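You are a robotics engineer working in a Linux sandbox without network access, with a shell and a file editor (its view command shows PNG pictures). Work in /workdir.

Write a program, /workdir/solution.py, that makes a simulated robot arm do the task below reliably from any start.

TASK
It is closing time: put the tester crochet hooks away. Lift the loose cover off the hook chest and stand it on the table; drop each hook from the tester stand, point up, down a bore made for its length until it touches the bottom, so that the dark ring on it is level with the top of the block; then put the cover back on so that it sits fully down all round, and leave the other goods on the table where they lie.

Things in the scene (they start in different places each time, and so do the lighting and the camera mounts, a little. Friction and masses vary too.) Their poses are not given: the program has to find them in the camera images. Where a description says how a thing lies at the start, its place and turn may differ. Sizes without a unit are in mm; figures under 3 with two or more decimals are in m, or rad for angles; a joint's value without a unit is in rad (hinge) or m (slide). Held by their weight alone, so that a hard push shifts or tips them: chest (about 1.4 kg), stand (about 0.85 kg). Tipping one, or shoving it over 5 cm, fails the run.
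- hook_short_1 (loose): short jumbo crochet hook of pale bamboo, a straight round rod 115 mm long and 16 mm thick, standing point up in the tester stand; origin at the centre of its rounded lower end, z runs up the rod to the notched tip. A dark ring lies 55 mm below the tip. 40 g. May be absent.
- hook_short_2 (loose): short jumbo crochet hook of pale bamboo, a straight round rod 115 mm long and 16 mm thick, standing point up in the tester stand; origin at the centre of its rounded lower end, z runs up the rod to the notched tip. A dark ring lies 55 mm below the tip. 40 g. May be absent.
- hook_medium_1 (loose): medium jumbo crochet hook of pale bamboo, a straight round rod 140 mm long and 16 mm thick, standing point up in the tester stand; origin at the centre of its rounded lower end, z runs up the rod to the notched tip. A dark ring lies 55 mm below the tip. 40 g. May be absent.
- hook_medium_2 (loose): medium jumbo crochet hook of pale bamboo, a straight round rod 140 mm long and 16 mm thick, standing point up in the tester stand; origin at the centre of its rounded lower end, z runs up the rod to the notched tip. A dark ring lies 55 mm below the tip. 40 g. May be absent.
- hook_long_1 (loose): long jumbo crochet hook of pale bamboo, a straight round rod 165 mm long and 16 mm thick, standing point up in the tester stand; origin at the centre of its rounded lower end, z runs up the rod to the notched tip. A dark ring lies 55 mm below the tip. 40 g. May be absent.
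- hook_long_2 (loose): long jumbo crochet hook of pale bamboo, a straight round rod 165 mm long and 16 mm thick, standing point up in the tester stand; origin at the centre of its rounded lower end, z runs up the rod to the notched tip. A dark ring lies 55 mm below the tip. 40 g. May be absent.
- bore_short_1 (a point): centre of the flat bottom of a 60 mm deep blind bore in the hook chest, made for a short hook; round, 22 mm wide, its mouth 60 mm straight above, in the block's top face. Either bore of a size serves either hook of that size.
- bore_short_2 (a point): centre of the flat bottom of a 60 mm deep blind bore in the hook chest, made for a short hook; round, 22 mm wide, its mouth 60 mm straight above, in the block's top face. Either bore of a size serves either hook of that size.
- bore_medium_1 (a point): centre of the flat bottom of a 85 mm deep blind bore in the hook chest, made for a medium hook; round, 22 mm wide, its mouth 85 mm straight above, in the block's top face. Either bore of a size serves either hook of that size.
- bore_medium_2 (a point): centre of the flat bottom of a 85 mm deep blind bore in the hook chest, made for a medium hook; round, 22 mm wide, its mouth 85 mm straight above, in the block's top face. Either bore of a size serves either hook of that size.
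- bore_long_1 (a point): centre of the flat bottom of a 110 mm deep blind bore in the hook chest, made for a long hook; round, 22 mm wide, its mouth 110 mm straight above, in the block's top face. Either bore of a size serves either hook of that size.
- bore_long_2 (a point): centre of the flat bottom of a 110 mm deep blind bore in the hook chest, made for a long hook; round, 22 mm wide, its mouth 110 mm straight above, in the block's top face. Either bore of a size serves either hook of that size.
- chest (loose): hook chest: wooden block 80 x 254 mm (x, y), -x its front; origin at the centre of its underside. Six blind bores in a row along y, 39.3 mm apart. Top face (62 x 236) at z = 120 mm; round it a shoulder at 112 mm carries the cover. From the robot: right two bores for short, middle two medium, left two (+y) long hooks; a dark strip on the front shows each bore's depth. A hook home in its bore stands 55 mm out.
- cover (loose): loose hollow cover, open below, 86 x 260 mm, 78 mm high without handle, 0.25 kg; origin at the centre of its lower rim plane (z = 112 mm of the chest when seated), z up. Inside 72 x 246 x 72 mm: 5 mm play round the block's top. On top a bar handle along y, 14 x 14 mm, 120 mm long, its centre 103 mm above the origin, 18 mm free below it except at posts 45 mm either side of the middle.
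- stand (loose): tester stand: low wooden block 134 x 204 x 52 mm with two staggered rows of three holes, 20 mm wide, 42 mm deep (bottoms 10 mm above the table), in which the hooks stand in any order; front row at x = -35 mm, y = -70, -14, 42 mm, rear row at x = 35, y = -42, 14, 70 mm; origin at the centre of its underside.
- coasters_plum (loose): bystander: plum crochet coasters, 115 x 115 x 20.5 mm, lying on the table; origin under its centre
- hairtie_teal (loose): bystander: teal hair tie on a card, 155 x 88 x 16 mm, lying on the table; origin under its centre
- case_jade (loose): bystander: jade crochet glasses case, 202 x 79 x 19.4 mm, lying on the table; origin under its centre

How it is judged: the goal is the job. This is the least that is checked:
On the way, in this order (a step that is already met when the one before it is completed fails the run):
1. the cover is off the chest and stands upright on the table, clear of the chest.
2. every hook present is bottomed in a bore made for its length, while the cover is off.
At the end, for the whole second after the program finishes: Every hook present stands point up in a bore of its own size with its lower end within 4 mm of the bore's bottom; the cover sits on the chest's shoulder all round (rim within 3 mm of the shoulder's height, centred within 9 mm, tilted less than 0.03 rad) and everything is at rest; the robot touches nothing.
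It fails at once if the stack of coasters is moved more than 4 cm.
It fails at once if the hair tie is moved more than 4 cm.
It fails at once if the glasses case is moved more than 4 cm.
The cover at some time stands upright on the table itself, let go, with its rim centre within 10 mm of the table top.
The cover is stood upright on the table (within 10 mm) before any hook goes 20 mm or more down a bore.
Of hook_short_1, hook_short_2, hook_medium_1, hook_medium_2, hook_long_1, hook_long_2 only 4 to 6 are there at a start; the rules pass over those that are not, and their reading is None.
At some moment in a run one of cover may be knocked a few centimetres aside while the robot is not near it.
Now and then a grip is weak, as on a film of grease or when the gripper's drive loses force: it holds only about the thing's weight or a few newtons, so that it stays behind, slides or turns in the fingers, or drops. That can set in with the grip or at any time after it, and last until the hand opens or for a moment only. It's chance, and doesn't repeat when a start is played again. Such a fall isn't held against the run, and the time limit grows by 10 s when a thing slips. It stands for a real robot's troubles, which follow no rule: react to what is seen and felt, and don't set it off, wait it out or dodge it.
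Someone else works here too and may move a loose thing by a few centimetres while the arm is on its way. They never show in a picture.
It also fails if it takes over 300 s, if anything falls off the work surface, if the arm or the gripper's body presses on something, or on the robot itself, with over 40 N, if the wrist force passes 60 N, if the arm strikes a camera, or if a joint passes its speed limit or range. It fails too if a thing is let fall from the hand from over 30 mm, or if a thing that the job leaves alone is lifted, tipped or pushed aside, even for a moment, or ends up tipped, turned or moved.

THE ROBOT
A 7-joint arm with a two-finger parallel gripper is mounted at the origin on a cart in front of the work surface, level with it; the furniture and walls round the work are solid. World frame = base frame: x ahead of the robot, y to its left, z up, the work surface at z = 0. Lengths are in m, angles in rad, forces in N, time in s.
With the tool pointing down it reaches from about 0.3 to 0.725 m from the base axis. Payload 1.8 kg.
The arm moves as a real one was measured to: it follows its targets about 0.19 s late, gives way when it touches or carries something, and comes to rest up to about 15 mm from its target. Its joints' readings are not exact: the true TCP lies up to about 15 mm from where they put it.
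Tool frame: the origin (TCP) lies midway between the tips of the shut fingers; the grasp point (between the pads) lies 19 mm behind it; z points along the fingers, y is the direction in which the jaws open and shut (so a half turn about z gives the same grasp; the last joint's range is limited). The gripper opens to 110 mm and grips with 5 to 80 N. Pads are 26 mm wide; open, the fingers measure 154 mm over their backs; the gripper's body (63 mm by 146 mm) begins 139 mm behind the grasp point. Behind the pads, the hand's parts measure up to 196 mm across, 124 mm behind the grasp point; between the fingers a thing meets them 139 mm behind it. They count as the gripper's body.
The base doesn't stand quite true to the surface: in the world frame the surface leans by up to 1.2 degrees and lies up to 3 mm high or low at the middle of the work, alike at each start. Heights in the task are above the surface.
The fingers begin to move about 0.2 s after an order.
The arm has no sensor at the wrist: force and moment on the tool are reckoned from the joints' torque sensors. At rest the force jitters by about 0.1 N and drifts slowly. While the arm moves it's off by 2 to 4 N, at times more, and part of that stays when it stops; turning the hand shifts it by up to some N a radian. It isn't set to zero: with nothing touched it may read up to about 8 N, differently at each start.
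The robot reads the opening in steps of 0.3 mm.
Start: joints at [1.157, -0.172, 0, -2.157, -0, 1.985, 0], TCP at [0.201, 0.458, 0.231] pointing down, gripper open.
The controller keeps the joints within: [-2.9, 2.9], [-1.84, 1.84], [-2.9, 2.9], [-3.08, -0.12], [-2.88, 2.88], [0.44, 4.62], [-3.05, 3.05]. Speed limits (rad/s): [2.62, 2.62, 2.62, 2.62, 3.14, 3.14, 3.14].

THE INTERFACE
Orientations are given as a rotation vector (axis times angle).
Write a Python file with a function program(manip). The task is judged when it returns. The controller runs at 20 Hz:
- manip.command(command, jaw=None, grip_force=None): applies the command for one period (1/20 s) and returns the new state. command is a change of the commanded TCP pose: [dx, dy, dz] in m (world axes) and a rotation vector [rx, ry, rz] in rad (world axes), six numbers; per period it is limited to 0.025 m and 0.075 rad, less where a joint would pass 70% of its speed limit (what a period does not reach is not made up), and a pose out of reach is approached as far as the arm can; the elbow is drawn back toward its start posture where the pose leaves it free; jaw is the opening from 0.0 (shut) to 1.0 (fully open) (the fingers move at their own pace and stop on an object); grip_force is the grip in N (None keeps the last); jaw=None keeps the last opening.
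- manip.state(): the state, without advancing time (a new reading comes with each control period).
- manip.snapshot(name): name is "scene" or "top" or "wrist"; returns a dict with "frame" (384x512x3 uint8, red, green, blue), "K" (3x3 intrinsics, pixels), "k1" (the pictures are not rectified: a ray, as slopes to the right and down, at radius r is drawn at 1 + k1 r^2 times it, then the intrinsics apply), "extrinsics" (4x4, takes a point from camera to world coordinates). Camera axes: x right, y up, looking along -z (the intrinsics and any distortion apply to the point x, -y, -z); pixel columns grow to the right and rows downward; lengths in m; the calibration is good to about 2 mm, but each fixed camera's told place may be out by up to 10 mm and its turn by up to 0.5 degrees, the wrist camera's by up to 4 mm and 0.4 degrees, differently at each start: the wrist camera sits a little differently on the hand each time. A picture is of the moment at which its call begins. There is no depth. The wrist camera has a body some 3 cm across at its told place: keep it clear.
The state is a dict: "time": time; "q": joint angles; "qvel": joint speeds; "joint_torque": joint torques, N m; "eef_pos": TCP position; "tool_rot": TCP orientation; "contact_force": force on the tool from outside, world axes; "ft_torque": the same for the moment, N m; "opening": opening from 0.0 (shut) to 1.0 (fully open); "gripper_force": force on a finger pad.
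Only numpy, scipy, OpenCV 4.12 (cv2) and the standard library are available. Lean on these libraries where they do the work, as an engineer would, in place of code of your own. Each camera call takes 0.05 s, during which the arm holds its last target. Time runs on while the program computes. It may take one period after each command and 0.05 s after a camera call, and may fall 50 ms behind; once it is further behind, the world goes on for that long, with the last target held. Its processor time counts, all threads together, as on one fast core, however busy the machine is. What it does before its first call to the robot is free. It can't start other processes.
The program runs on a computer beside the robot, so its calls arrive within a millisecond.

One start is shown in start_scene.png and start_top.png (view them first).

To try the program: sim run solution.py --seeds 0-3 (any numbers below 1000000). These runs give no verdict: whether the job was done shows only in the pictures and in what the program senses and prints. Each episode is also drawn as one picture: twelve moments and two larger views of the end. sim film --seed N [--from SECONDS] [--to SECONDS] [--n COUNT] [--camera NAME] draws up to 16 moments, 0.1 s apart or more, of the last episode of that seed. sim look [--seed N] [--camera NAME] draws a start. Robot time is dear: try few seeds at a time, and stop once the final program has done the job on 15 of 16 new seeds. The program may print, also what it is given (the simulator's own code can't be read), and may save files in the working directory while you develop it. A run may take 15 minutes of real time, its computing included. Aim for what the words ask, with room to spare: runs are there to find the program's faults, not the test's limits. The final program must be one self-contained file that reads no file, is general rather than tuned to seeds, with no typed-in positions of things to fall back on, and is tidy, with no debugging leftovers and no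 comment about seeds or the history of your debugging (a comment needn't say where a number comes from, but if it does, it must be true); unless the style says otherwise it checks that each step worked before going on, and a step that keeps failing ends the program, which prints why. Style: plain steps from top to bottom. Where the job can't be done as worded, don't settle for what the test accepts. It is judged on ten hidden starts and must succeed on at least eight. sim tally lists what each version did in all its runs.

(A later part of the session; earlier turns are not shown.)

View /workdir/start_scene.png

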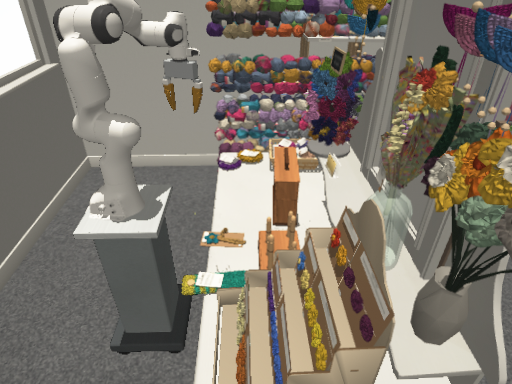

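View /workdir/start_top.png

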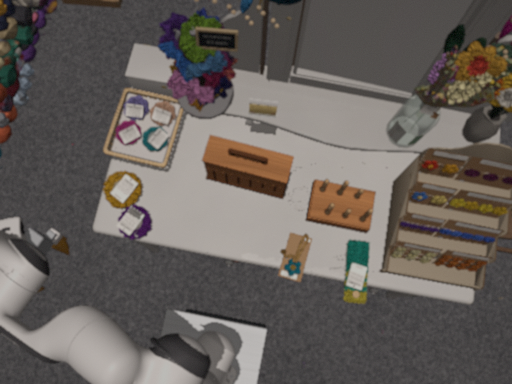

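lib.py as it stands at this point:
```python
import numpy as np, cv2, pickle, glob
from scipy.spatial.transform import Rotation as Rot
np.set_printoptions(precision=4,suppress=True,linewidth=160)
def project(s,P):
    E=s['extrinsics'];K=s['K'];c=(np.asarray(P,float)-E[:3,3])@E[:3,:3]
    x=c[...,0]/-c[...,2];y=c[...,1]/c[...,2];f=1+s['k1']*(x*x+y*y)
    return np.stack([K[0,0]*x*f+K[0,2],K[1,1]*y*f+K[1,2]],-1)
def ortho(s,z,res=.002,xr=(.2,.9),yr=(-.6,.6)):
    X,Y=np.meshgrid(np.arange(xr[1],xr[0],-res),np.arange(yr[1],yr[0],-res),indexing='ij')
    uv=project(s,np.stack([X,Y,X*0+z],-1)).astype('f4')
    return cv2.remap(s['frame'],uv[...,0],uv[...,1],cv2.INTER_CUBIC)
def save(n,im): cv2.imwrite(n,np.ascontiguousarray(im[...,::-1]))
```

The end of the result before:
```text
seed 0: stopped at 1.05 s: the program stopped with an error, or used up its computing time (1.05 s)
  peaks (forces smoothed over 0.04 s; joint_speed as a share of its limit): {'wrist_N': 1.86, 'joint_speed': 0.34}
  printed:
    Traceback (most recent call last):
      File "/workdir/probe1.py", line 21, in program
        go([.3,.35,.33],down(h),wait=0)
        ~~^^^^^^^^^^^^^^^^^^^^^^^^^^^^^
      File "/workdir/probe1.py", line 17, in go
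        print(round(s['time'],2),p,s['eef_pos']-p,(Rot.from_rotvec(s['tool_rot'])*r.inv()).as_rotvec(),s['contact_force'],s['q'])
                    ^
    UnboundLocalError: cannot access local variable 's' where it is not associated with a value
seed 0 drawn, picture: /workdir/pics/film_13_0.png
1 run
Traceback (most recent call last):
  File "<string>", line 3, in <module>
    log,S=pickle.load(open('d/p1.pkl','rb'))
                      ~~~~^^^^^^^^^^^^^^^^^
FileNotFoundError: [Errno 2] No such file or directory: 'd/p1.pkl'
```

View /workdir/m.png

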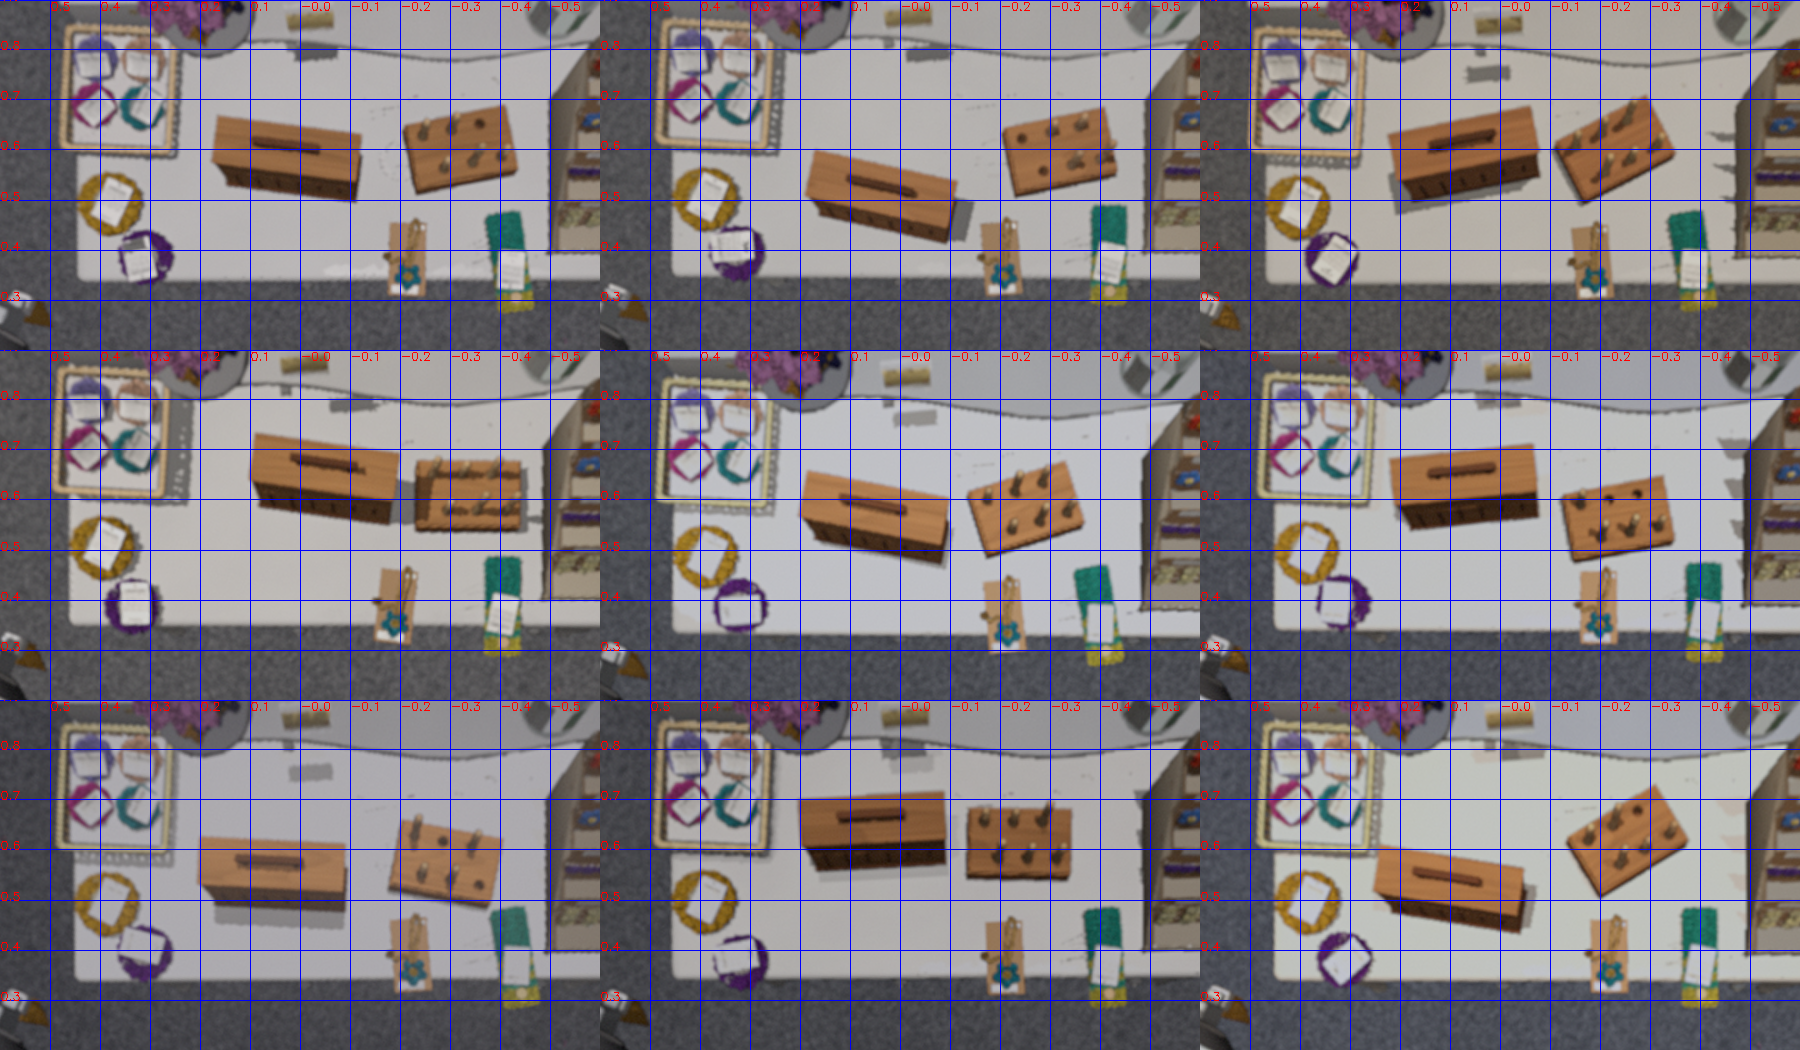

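```bash
cd /workdir; sed -i 's/wait=0)/wait=1)/' probe1.py; sim run probe1.py --seeds 0; python3 -c "
from lib import *
log,S=pickle.load(open('d/p1.pkl','rb'))
ims=[s['wrist']['frame'] for s in S]
save('m.png',np.vstack([np.hstack(ims[i*3:i*3+3]) for i in range(3)]))"
```

View /workdir/m.png

```text
seed 0: ran (29.75 s)
  peaks (forces smoothed over 0.04 s; joint_speed as a share of its limit): {'wrist_N': 3.14, 'joint_speed': 0.34}
  printed:
    1.1 [0.3  0.35 0.33] [-0.0049  0.0116 -0.0095] [ 0.021   0.0035 -0.0583] [-0.0473  1.4661 -3.4058] [ 1.0742 -0.3187 -0.1709 -2.0741 -0.0389  1.7746 -0.5936]
    3.95 [0.49 0.04 0.33] [-0.0047 -0.0014 -0.0034] [-0.0068  0.002  -0.0096] [-1.6334  2.5455 -4.4828] [ 0.4676 -0.2488 -0.3384 -1.975  -0.0895  1.7362 -1.4073]
    5.6 [0.49 0.04 0.26] [-0.0036 -0.0024 -0.0034] [-0.0144  0.0196 -0.0101] [-1.8277  1.967  -4.5386] [ 0.3107 -0.2054 -0.2089 -2.1169 -0.0574  1.8942 -1.4353]
    8.55 [ 0.58 -0.3   0.3 ] [ 0.0016  0.0037 -0.0047] [ 0.0045 -0.0104 -0.0032] [-1.2861  2.7401 -3.6109] [-0.281   0.3017 -0.2371 -1.4068  0.0796  1.707  -2.0857]
    10.2 [ 0.58 -0.3   0.21] [-0.0012  0.0052 -0.0062] [0.0205 0.0148 0.0059] [-1.4889  1.3211 -3.6605] [-0.3603  0.3312 -0.1366 -1.5851  0.0583  1.8901 -2.0857]
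    11.9 [ 0.58 -0.2   0.23] [ 0.0008  0.0059 -0.0034] [0.0214 0.0146 0.0041] [-1.3988  2.8325 -4.6526] [-0.2984  0.195  -0.0352 -1.7162  0.0235  1.8902 -1.9154]
    13.65 [ 0.58 -0.14  0.27] [ 0.0059  0.0052 -0.0052] [ 0.0195 -0.0003  0.002 ] [-1.201   2.0193 -5.778 ] [-0.1238  0.0837  0.0462 -1.8039 -0.2997  1.8967 -1.5553]
    17.8 [ 0.58 -0.3   0.23] [-0.0058  0.0022 -0.0022] [-0.005   0.0071  0.0115] [ 5.721  -2.8857 -5.0322] [-0.3724  0.2905 -0.1184 -1.5853  0.0273  1.8699 -0.5056]
    19.5 [ 0.47 -0.3   0.23] [ 0.001   0.0057 -0.0016] [ 0.0199  0.0087 -0.012 ] [ 6.9288 -2.7029 -4.4745] [-0.4647  0.0145 -0.1013 -1.946   0.0148  1.9424 -0.5595]
    20.75 [ 0.472 -0.3    0.23 ] [-0.0002  0.0063 -0.0015] [ 0.0198  0.0077 -0.0104] [ 7.3018 -2.3144 -4.1571] [-0.4901  0.0145 -0.0743 -1.9459  0.0148  1.9434 -0.5595]
    21.85 [ 0.474 -0.3    0.23 ] [-0.0014  0.007  -0.0014] [ 0.0195  0.0068 -0.0086] [ 6.9878 -1.7177 -3.89  ] [-0.5064  0.0145 -0.0562 -1.9459  0.0148  1.9443 -0.5595]
    22.95 [ 0.476 -0.3    0.23 ] [-0.0026  0.0077 -0.0013] [ 0.0191  0.0059 -0.0069] [ 6.9631 -1.3475 -4.0177] [-0.5167  0.0145 -0.0441 -1.946   0.0148  1.9453 -0.5595]
    24.05 [ 0.478 -0.3    0.23 ] [-0.0038  0.0083 -0.0013] [ 0.0187  0.0051 -0.0051] [ 6.7754 -1.7086 -4.3683] [-0.523   0.0145 -0.0361 -1.946   0.0148  1.9462 -0.5595]
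    25.15 [ 0.476 -0.3    0.23 ] [-0.0023  0.0076 -0.0013] [ 0.0188  0.005  -0.0068] [ 6.1877 -1.3822 -4.0992] [-0.5286  0.0145 -0.0321 -1.946   0.0148  1.9462 -0.5595]
    26.25 [ 0.474 -0.3    0.23 ] [-0.0008  0.0068 -0.0013] [ 0.0188  0.005  -0.0085] [ 6.3881 -1.5753 -3.1818] [-0.533   0.0145 -0.0294 -1.946   0.0148  1.9462 -0.5595]
    27.35 [ 0.472 -0.3    0.23 ] [ 0.0007  0.0059 -0.0013] [ 0.0188  0.005  -0.0102] [ 6.3812 -2.3541 -3.8195] [-0.5366  0.0145 -0.0276 -1.946   0.0147  1.9462 -0.5595]
    28.45 [ 0.47 -0.3   0.23] [ 0.002   0.0051 -0.0014] [ 0.0188  0.0054 -0.0119] [ 5.7899 -1.9678 -3.731 ] [-0.5395  0.0145 -0.0264 -1.9463  0.0145  1.9462 -0.5595]
seed 0 drawn, picture: /workdir/pics/film_14_0.png
1 run
```

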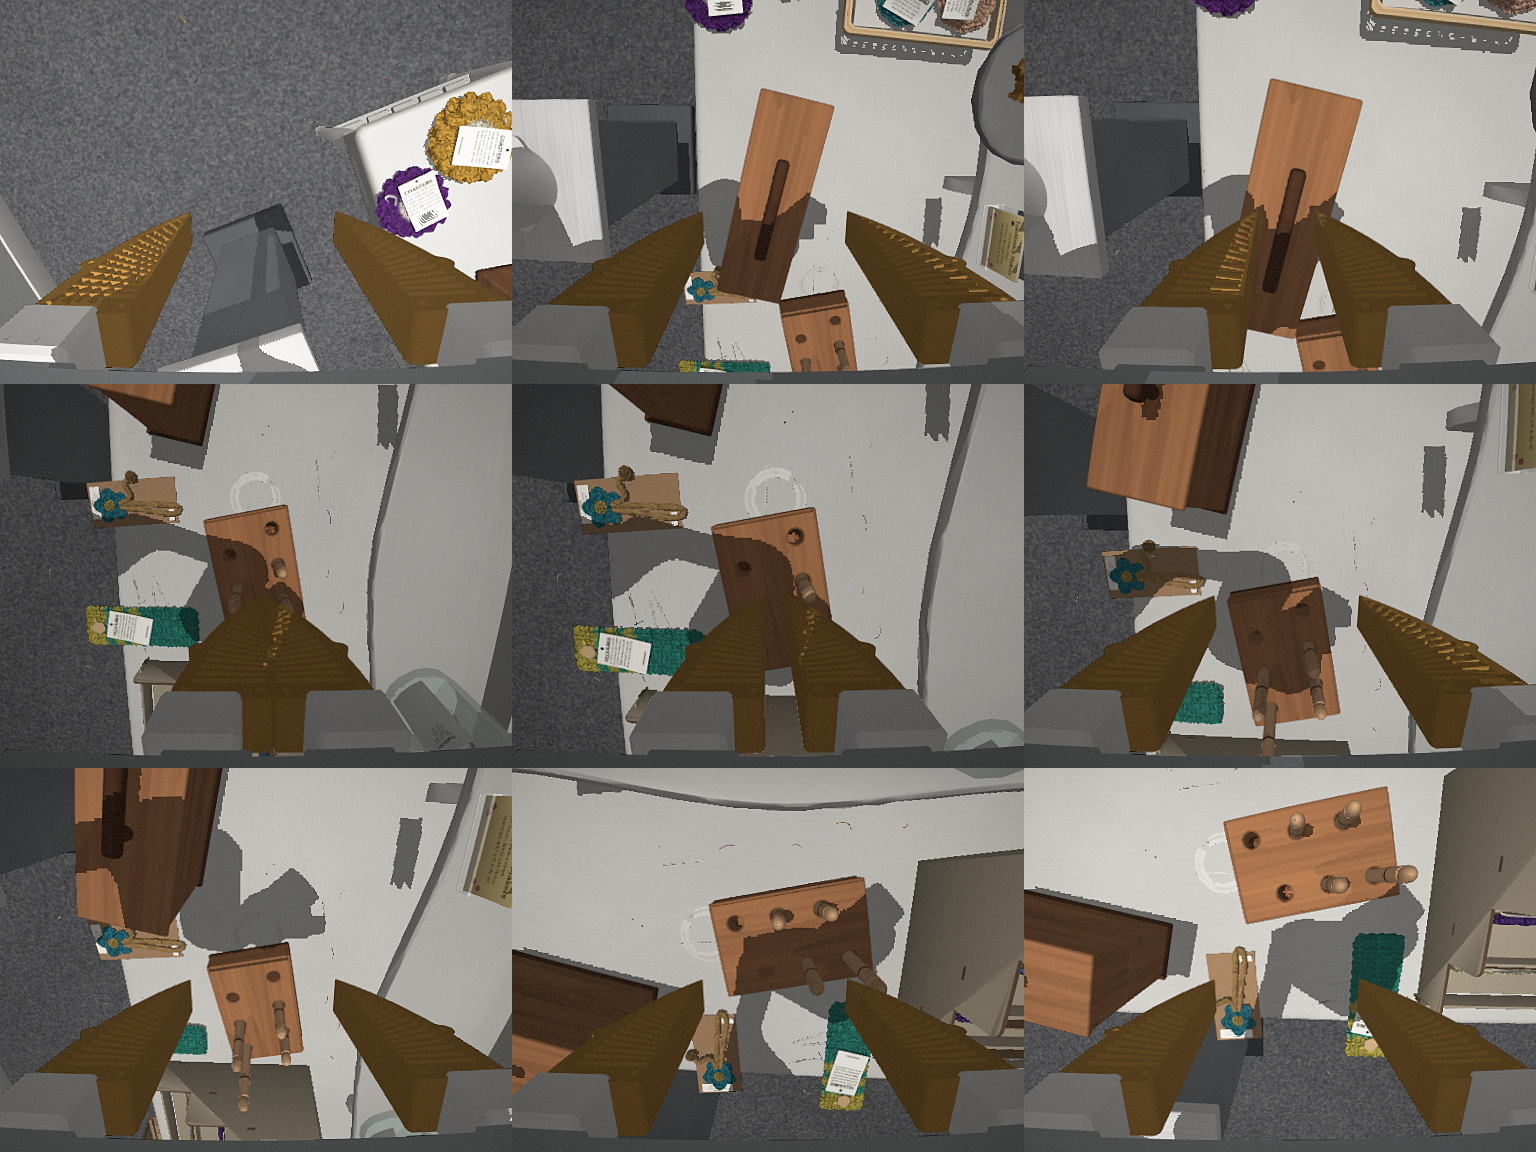

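```bash
cd /workdir; python3 -c "
from lib import *
log,S=pickle.load(open('d/p1.pkl','rb'))
c=[S[5]['wrist']['frame'][180:384,180:384],S[6]['wrist']['frame'][160:364,160:364],S[7]['wrist']['frame'][70:274,190:394],S[8]['wrist']['frame'][0:204,190:394]]
im=np.hstack(c).astype(float)
g=255*(im/255)**.6
l=np.log(im+3); a=np.clip((l[...,0]-l[...,2])*200,0,255); b=np.clip((l[...,0]-l[...,1])*330,0,255)
o=np.vstack([g,np.dstack([a]*3),np.dstack([b]*3)]).astype('u1')
save('m.png',cv2.resize(o,None,fx=2.3,fy=2.3,interpolation=cv2.INTER_CUBIC))
f=S[8]['wrist']['frame']
for p in [(100,240),(117,312),(45,327),(106,385),(105,360),(200,130),(300,100),(250,430),(190,220),(240,20)]: print(p,f[p])
f=S[7]['wrist']['frame']
for p in [(180,260),(222,305),(205,348),(300,100),(220,60)]: print(p,f[p])
for s in log[20:80:2]: print(round(s['time'],2),s['cmd'],s['eef_pos']-s['cmd'],s['contact_force'])
"
```

View /workdir/m.png

```text
(100, 240) [169 113  79]
(117, 312) [162 128  95]
(45, 327) [150 117  87]
(106, 385) [203 159 120]
(105, 360) [43 24 20]
(200, 130) [68 45 28]
(300, 100) [81 60 22]
(250, 430) [209 206 201]
(190, 220) [148 116  74]
(240, 20) [160 108  73]
(180, 260) [74 53 38]
(222, 305) [89 67 52]
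(205, 348) [88 67 51]
(300, 100) [67 49 19]
(220, 60) [63 45 27]
1.2 [0.3016 0.3474 0.33  ] [-0.0018  0.0082 -0.0031] [ 0.3146  2.3591 -3.4762]
1.3 [0.3062 0.3399 0.33  ] [-0.0054  0.0141 -0.002 ] [-0.8023  2.4379 -3.7297]
1.4 [0.3134 0.3282 0.33  ] [-0.0117  0.0239 -0.0023] [-1.5061  4.0979 -4.4033]
1.5 [0.3228 0.3128 0.33  ] [-0.0167  0.034  -0.0026] [-1.9558  4.4177 -4.1955]
1.6 [0.3341 0.2943 0.33  ] [-0.0192  0.0425 -0.0029] [-1.7866  5.0001 -4.6384]
1.7 [0.347  0.2733 0.33  ] [-0.0198  0.0483 -0.0032] [-2.4768  3.5812 -4.3131]
1.8 [0.361  0.2504 0.33  ] [-0.0199  0.0516 -0.0032] [-1.0302  2.9452 -4.414 ]
1.9 [0.3759 0.2262 0.33  ] [-0.0201  0.0531 -0.0028] [-0.8181  2.9857 -4.4201]
2.0 [0.3911 0.2013 0.33  ] [-0.0205  0.0535 -0.0022] [-1.6383  3.6053 -5.2012]
2.1 [0.4065 0.1762 0.33  ] [-0.0209  0.0531 -0.0018] [-1.9574  2.9207 -4.7583]
2.2 [0.4216 0.1515 0.33  ] [-0.0215  0.0517 -0.0019] [-1.6789  3.9374 -3.6513]
2.3 [0.4361 0.1279 0.33  ] [-0.0233  0.0489 -0.0034] [-1.6272  4.0551 -4.2618]
2.4 [0.4496 0.1059 0.33  ] [-0.0259  0.0451 -0.0046] [-1.4942  3.2056 -5.1498]
2.5 [0.4617 0.0861 0.33  ] [-0.0274  0.041  -0.0043] [-0.9988  2.1468 -5.2419]
2.6 [0.4722 0.0691 0.33  ] [-0.027   0.0362 -0.0035] [-0.9464  2.4653 -4.5028]
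2.7 [0.4805 0.0555 0.33  ] [-0.0247  0.0298 -0.003 ] [-1.5676  2.159  -4.8367]
2.8 [0.4865 0.0458 0.33  ] [-0.0209  0.022  -0.0029] [-0.97    1.8997 -4.2109]
2.9 [0.4896 0.0407 0.33  ] [-0.0159  0.0128 -0.0032] [-0.2934  2.144  -4.0813]
3.0 [0.49 0.04 0.33] [-0.0101  0.0033 -0.0037] [-0.5047  2.4421 -4.518 ]
3.1 [0.49 0.04 0.33] [-0.0063 -0.0019 -0.0043] [ 0.3749  2.6697 -4.708 ]
3.2 [0.49 0.04 0.33] [-0.0046 -0.0032 -0.0046] [-0.3666  2.0351 -4.7369]
3.3 [0.49 0.04 0.33] [-0.0042 -0.0024 -0.0045] [-0.6413  2.469  -4.5475]
3.4 [0.49 0.04 0.33] [-0.0042 -0.0013 -0.0042] [-1.1339  2.3405 -4.2058]
3.5 [0.49 0.04 0.33] [-0.0044 -0.0007 -0.0038] [-1.5169  2.7179 -4.0685]
3.6 [0.49 0.04 0.33] [-0.0045 -0.0008 -0.0035] [-1.7393  2.6141 -4.2989]
3.7 [0.49 0.04 0.33] [-0.0045 -0.0011 -0.0034] [-1.6102  2.6311 -4.4719]
3.8 [0.49 0.04 0.33] [-0.0046 -0.0013 -0.0034] [-1.5784  2.5026 -4.5545]
3.9 [0.49 0.04 0.33] [-0.0047 -0.0014 -0.0034] [-1.5165  2.2965 -4.505 ]
4.15 [0.49  0.04  0.328] [-0.0048 -0.0016 -0.0016] [-1.7164  3.001  -4.2929]
4.25 [0.49   0.04   0.3149] [-0.0048 -0.0017  0.0113] [-1.2546  2.8168 -3.9115]
```

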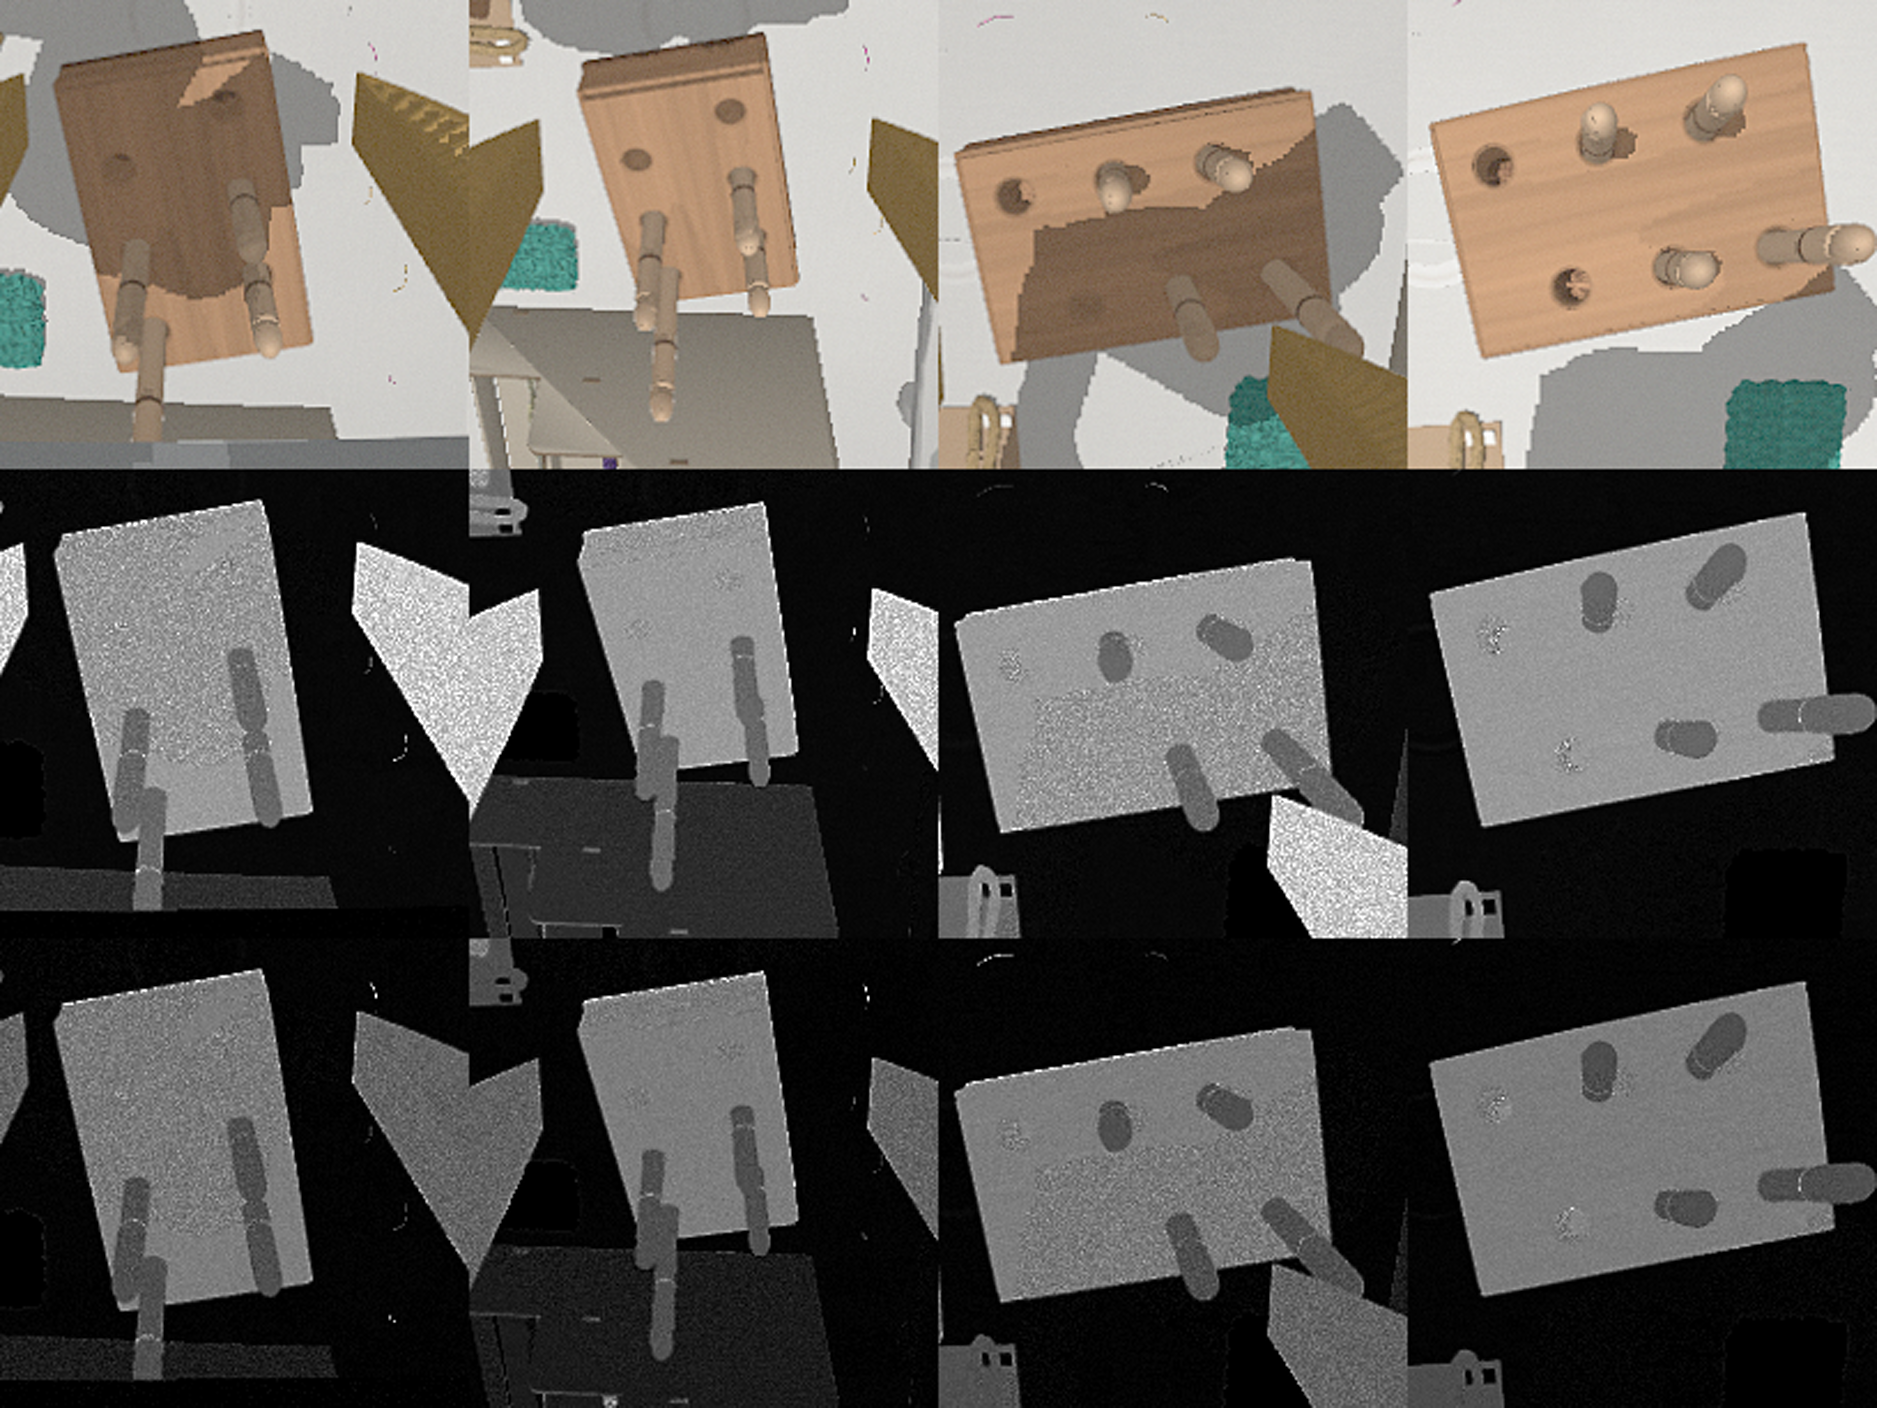

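```bash
cd /workdir; cat >> lib.py <<'E'
DH=[(0,.333,0),(0,0,-np.pi/2),(0,.316,np.pi/2),(.0825,0,np.pi/2),(-.0825,.384,-np.pi/2),(0,0,np.pi/2),(.088,0,np.pi/2)]
def frames(q):
    T=np.eye(4);out=[]
    for (a,d,al),t in zip(DH,q):
        ca,sa,c,s=np.cos(al),np.sin(al),np.cos(t),np.sin(t)
        T=T@np.array([[c,-s,0,a],[s*ca,c*ca,-sa,-d*sa],[s*sa,c*sa,ca,d*ca],[0,0,0,1]]);out.append(T)
    return out
def jac(q,p):
    F=frames(q);return np.array([np.r_[np.cross(T[:3,2],p-T[:3,3]),T[:3,2]] for T in F]).T
def plot(series,name,w=1800,h=150):
    ims=[]
    for lab,ys in series:
        im=np.full((h,w,3),255,'u1');ys=[np.asarray(y) for y in ys];lo=min(y.min() for y in ys);hi=max(y.max() for y in ys)+1e-9
        if lo<0<hi: z=int(h-3-(0-lo)/(hi-lo)*(h-6));im[z]=170
        for k in range(0,len(ys[0]),20): im[:,int(k/len(ys[0])*w)]=225 if k%100 else 170
        for y,c in zip(ys,[(255,0,0),(0,150,0),(0,0,255),(0,0,0)]):
            cv2.polylines(im,[np.c_[np.arange(len(y))/len(y)*w,h-3-(y-lo)/(hi-lo)*(h-6)].astype('i4')],False,c,1,cv2.LINE_AA)
        cv2.putText(im,f'{lab} {lo:.4f}..{hi:.4f}',(5,15),0,.5,(0,0,0));im[-1]=0;ims.append(im)
    save(name,np.vstack(ims))
E
python3 -c "
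from lib import *
log,S=pickle.load(open('d/p1.pkl','rb'))
for s in log[::150]:
    T=frames(s['q'])[-1];print(T[:3,:3].T@(s['eef_pos']-T[:3,3]),Rot.from_matrix(T[:3,:3].T@Rot.from_rotvec(s['tool_rot']).as_matrix()).as_rotvec())
E=[]
for i,s in enumerate(log):
    e=np.r_[s['cmd']-s['eef_pos'],(Rot.from_rotvec(s['cmdr'])*Rot.from_rotvec(s['tool_rot']).inv()).as_rotvec()]
    E.append(np.linalg.pinv(jac(s['q'],s['eef_pos']))@e)
E=np.array(E);V=np.array([s['qvel'] for s in log])
plot([(f'j{j+1}',[np.clip(E[:,j],-.04,.04),np.clip(V[:,j]*.19,-.04,.04),np.clip(E[:,j]-V[:,j]*.17,-.04,.04)]) for j in range(7)],'m.png',h=180)
"
```

View /workdir/m.png

```text
[-0.     -0.      0.3483] [ 0. -0. -0.]
[0.     0.     0.3483] [-0.  0.  0.]
[ 0.     -0.      0.3483] [0. 0. 0.]
[ 0.     -0.      0.3483] [ 0.  0. -0.]
```

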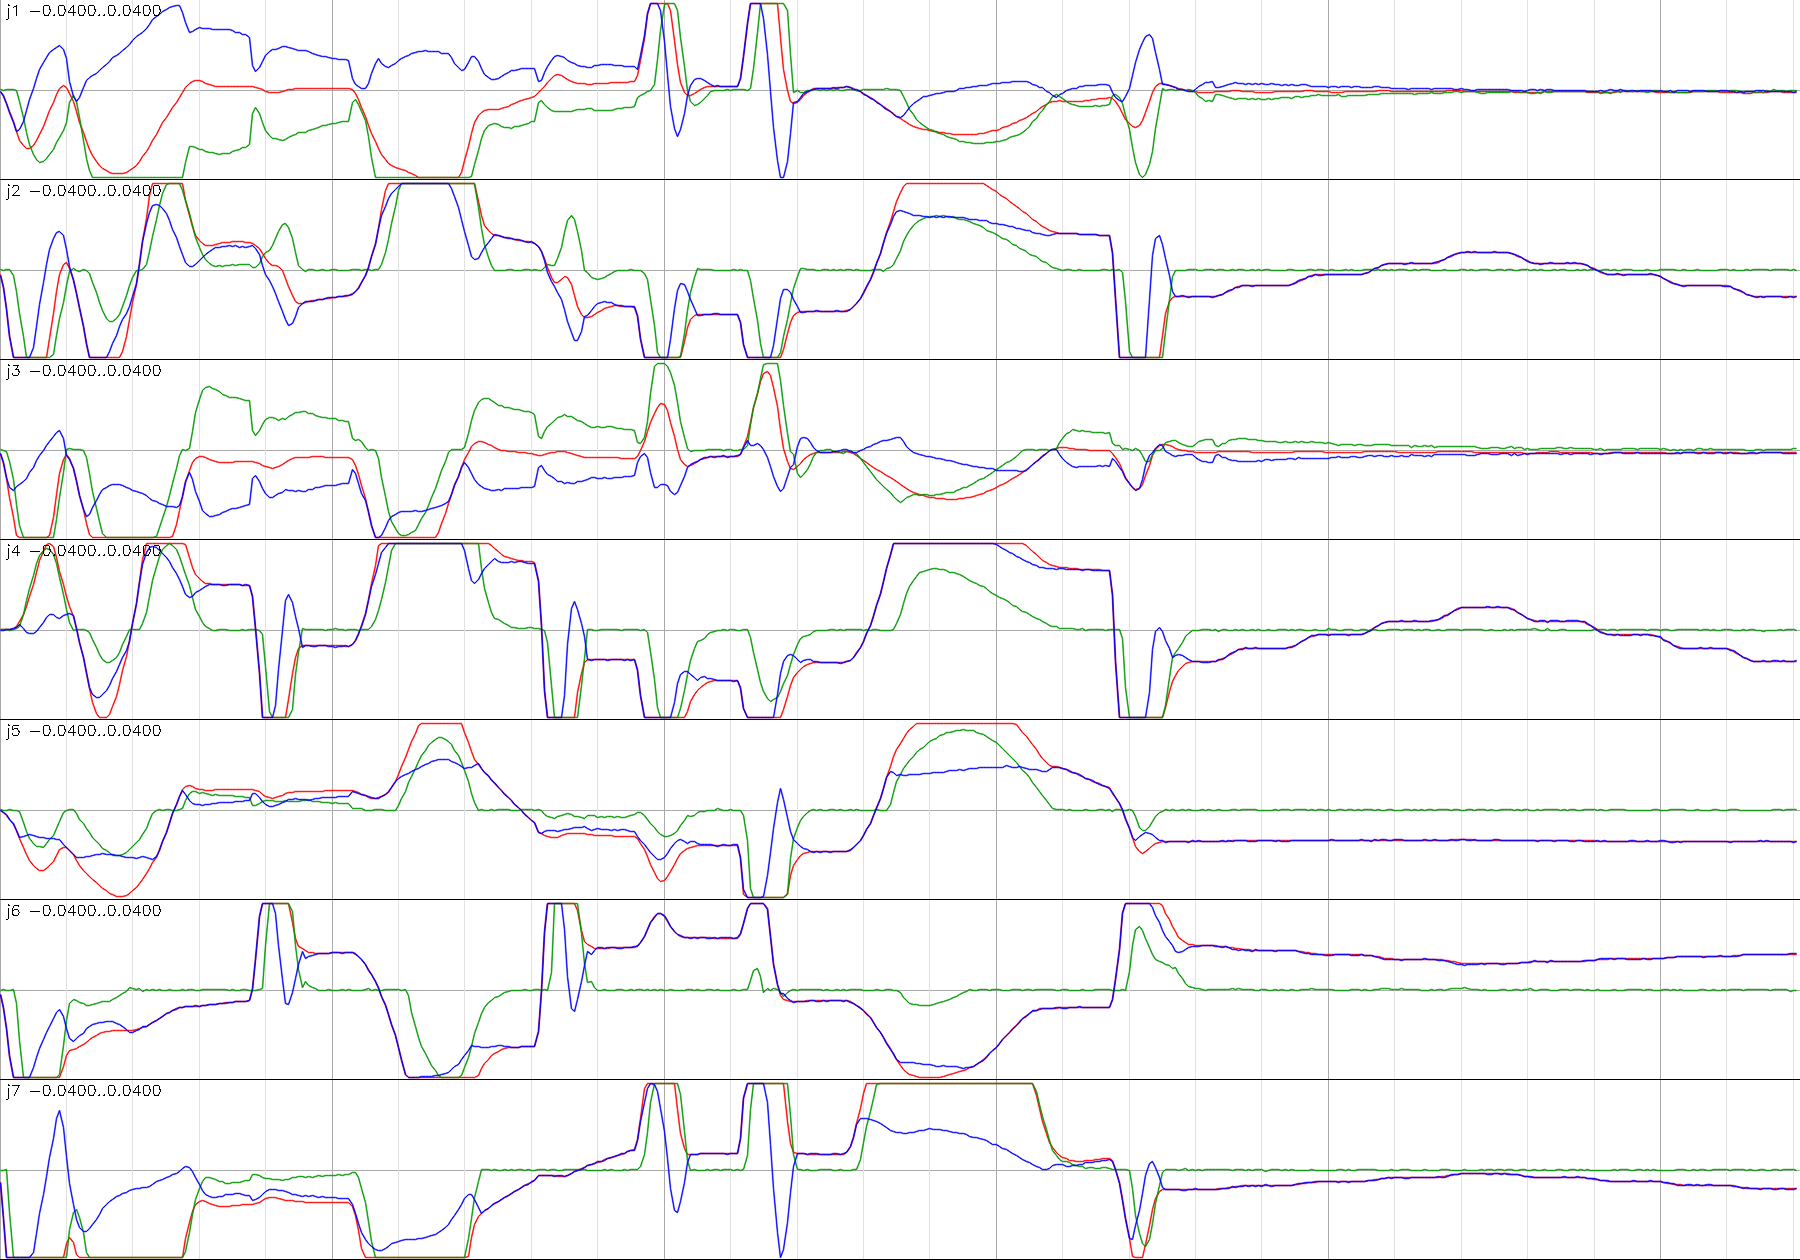

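```bash
cd /workdir; python3 -c "
from lib import *
D=[pickle.load(open(f,'rb')) for f in sorted(glob.glob('d/start*'))]
def ch(f,s=.8):
    l=np.log(cv2.GaussianBlur(f.astype('f4'),(0,0),s)+1);return np.dstack([l[...,0]-l[...,2],l[...,0]-l[...,1]])
H=[]
for d in D:
    f=d['top']['frame'];c=ch(f);o=ortho(d['top'],0);co=ch(o)
    w=np.median(co[230:270,220:330].reshape(-1,2),0)
    r=co[100:230,200:500].reshape(-1,2);m=r[:,0]-w[0]>.5
    cw=ch(d['wrist']['frame']);ww=np.median(cw[135:165,385:415].reshape(-1,2),0)
    print('top white',w,np.median(o[230:270,220:330]),'floor',np.median(o[310:340,220:330]),'wood',np.median(r[m],0)-w,'card',np.median(co[228:250,392:404].reshape(-1,2),0)-w,'| wrist',ww,'fing',np.median(cw[250:290,370:390].reshape(-1,2),0)-ww)
log,S=pickle.load(open('d/p1.pkl','rb'))
c=ch(S[8]['wrist']['frame'])
for n,p in dict(wood=(100,240),hook=(117,312),card=(195,192),tie=(200,220),rack=(100,460),cover=(240,20),side=(200,120),fing=(300,100),table=(100,100),shadow=(200,300)).items(): print(n,c[p[0]-2:p[0]+3,p[1]-2:p[1]+3].mean((0,1)))
ims=[np.clip(ch(d['wrist']['frame'],.3)[190:384,:,0]*170,0,255).astype('u1') for d in D]
cv2.imwrite('m.png',np.vstack([np.hstack(ims[i*3:i*3+3]) for i in range(4)]))
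save('m2.png',cv2.resize(np.hstack([S[0]['wrist']['frame'][190:384,90:400],S[3]['wrist']['frame'][190:384,200:330]]),None,fx=4,fy=4,interpolation=cv2.INTER_NEAREST))
"
```

View /workdir/m.png

View /workdir/m2.png

```text
top white [0.0179 0.0183] 182.0 floor 80.0 wood [0.7543 0.33  ] card [0.4684 0.2061] | wrist [0.0361 0.0096] fing [0.9614 0.2889]
top white [0.0289 0.0164] 179.0 floor 80.0 wood [0.7493 0.3413] card [0.4745 0.2037] | wrist [0.0204 0.0053] fing [0.9516 0.2867]
top white [0.0803 0.0327] 176.0 floor 79.0 wood [0.8141 0.3852] card [0.606  0.2131] | wrist [0.0702 0.0283] fing [0.7918 0.2816]
top white [0.0418 0.0212] 186.0 floor 83.0 wood [0.7784 0.3275] card [0.5576 0.2096] | wrist [0.0366 0.0123] fing [1.0021 0.3096]
top white [-0.0277 -0.0045] 192.0 floor 77.0 wood [0.7958 0.3438] card [0.5137 0.212 ] | wrist [-0.0084 -0.0008] fing [0.9026 0.3053]
top white [-0.0121 -0.0051] 190.0 floor 77.0 wood [0.8727 0.3778] card [0.5933 0.245 ] | wrist [-0.0042 -0.0092] fing [1.125  0.3413]
top white [-0.0129  0.0122] 172.0 floor 70.0 wood [0.6315 0.2836] card [0.434 0.194] | wrist [0.0087 0.0032] fing [1.0707 0.314 ]
top white [0.0236 0.016 ] 174.0 floor 69.0 wood [0.8324 0.3722] card [0.4948 0.2139] | wrist [0.0335 0.0143] fing [1.0408 0.3091]
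top white [ 0.0121 -0.0117] 192.0 floor 79.0 wood [0.8536 0.3927] card [0.5415 0.2503] | wrist [ 0.0203 -0.0071] fing [1.1007 0.3736]
top white [0.0257 0.0108] 192.0 floor 78.0 wood [0.8254 0.3516] card [0.4773 0.2086] | wrist [0.0287 0.007 ] fing [0.7894 0.2779]
top white [0.0527 0.0316] 182.0 floor 88.0 wood [0.66   0.3234] card [0.4109 0.1824] | wrist [0.0591 0.0179] fing [0.9792 0.31  ]
top white [0.0268 0.0204] 177.0 floor 81.0 wood [0.7842 0.3352] card [0.5064 0.2236] | wrist [0.037  0.0187] fing [0.9998 0.3095]
wood [0.771  0.3802]
hook [0.5217 0.2435]
card [0.5241 0.2334]
tie [0.6656 0.2333]
rack [0.2273 0.0847]
cover [0.7822 0.3837]
side [0.742  0.3662]
fing [1.0502 0.2933]
table [0.0337 0.0107]
shadow [0.0375 0.007 ]
```

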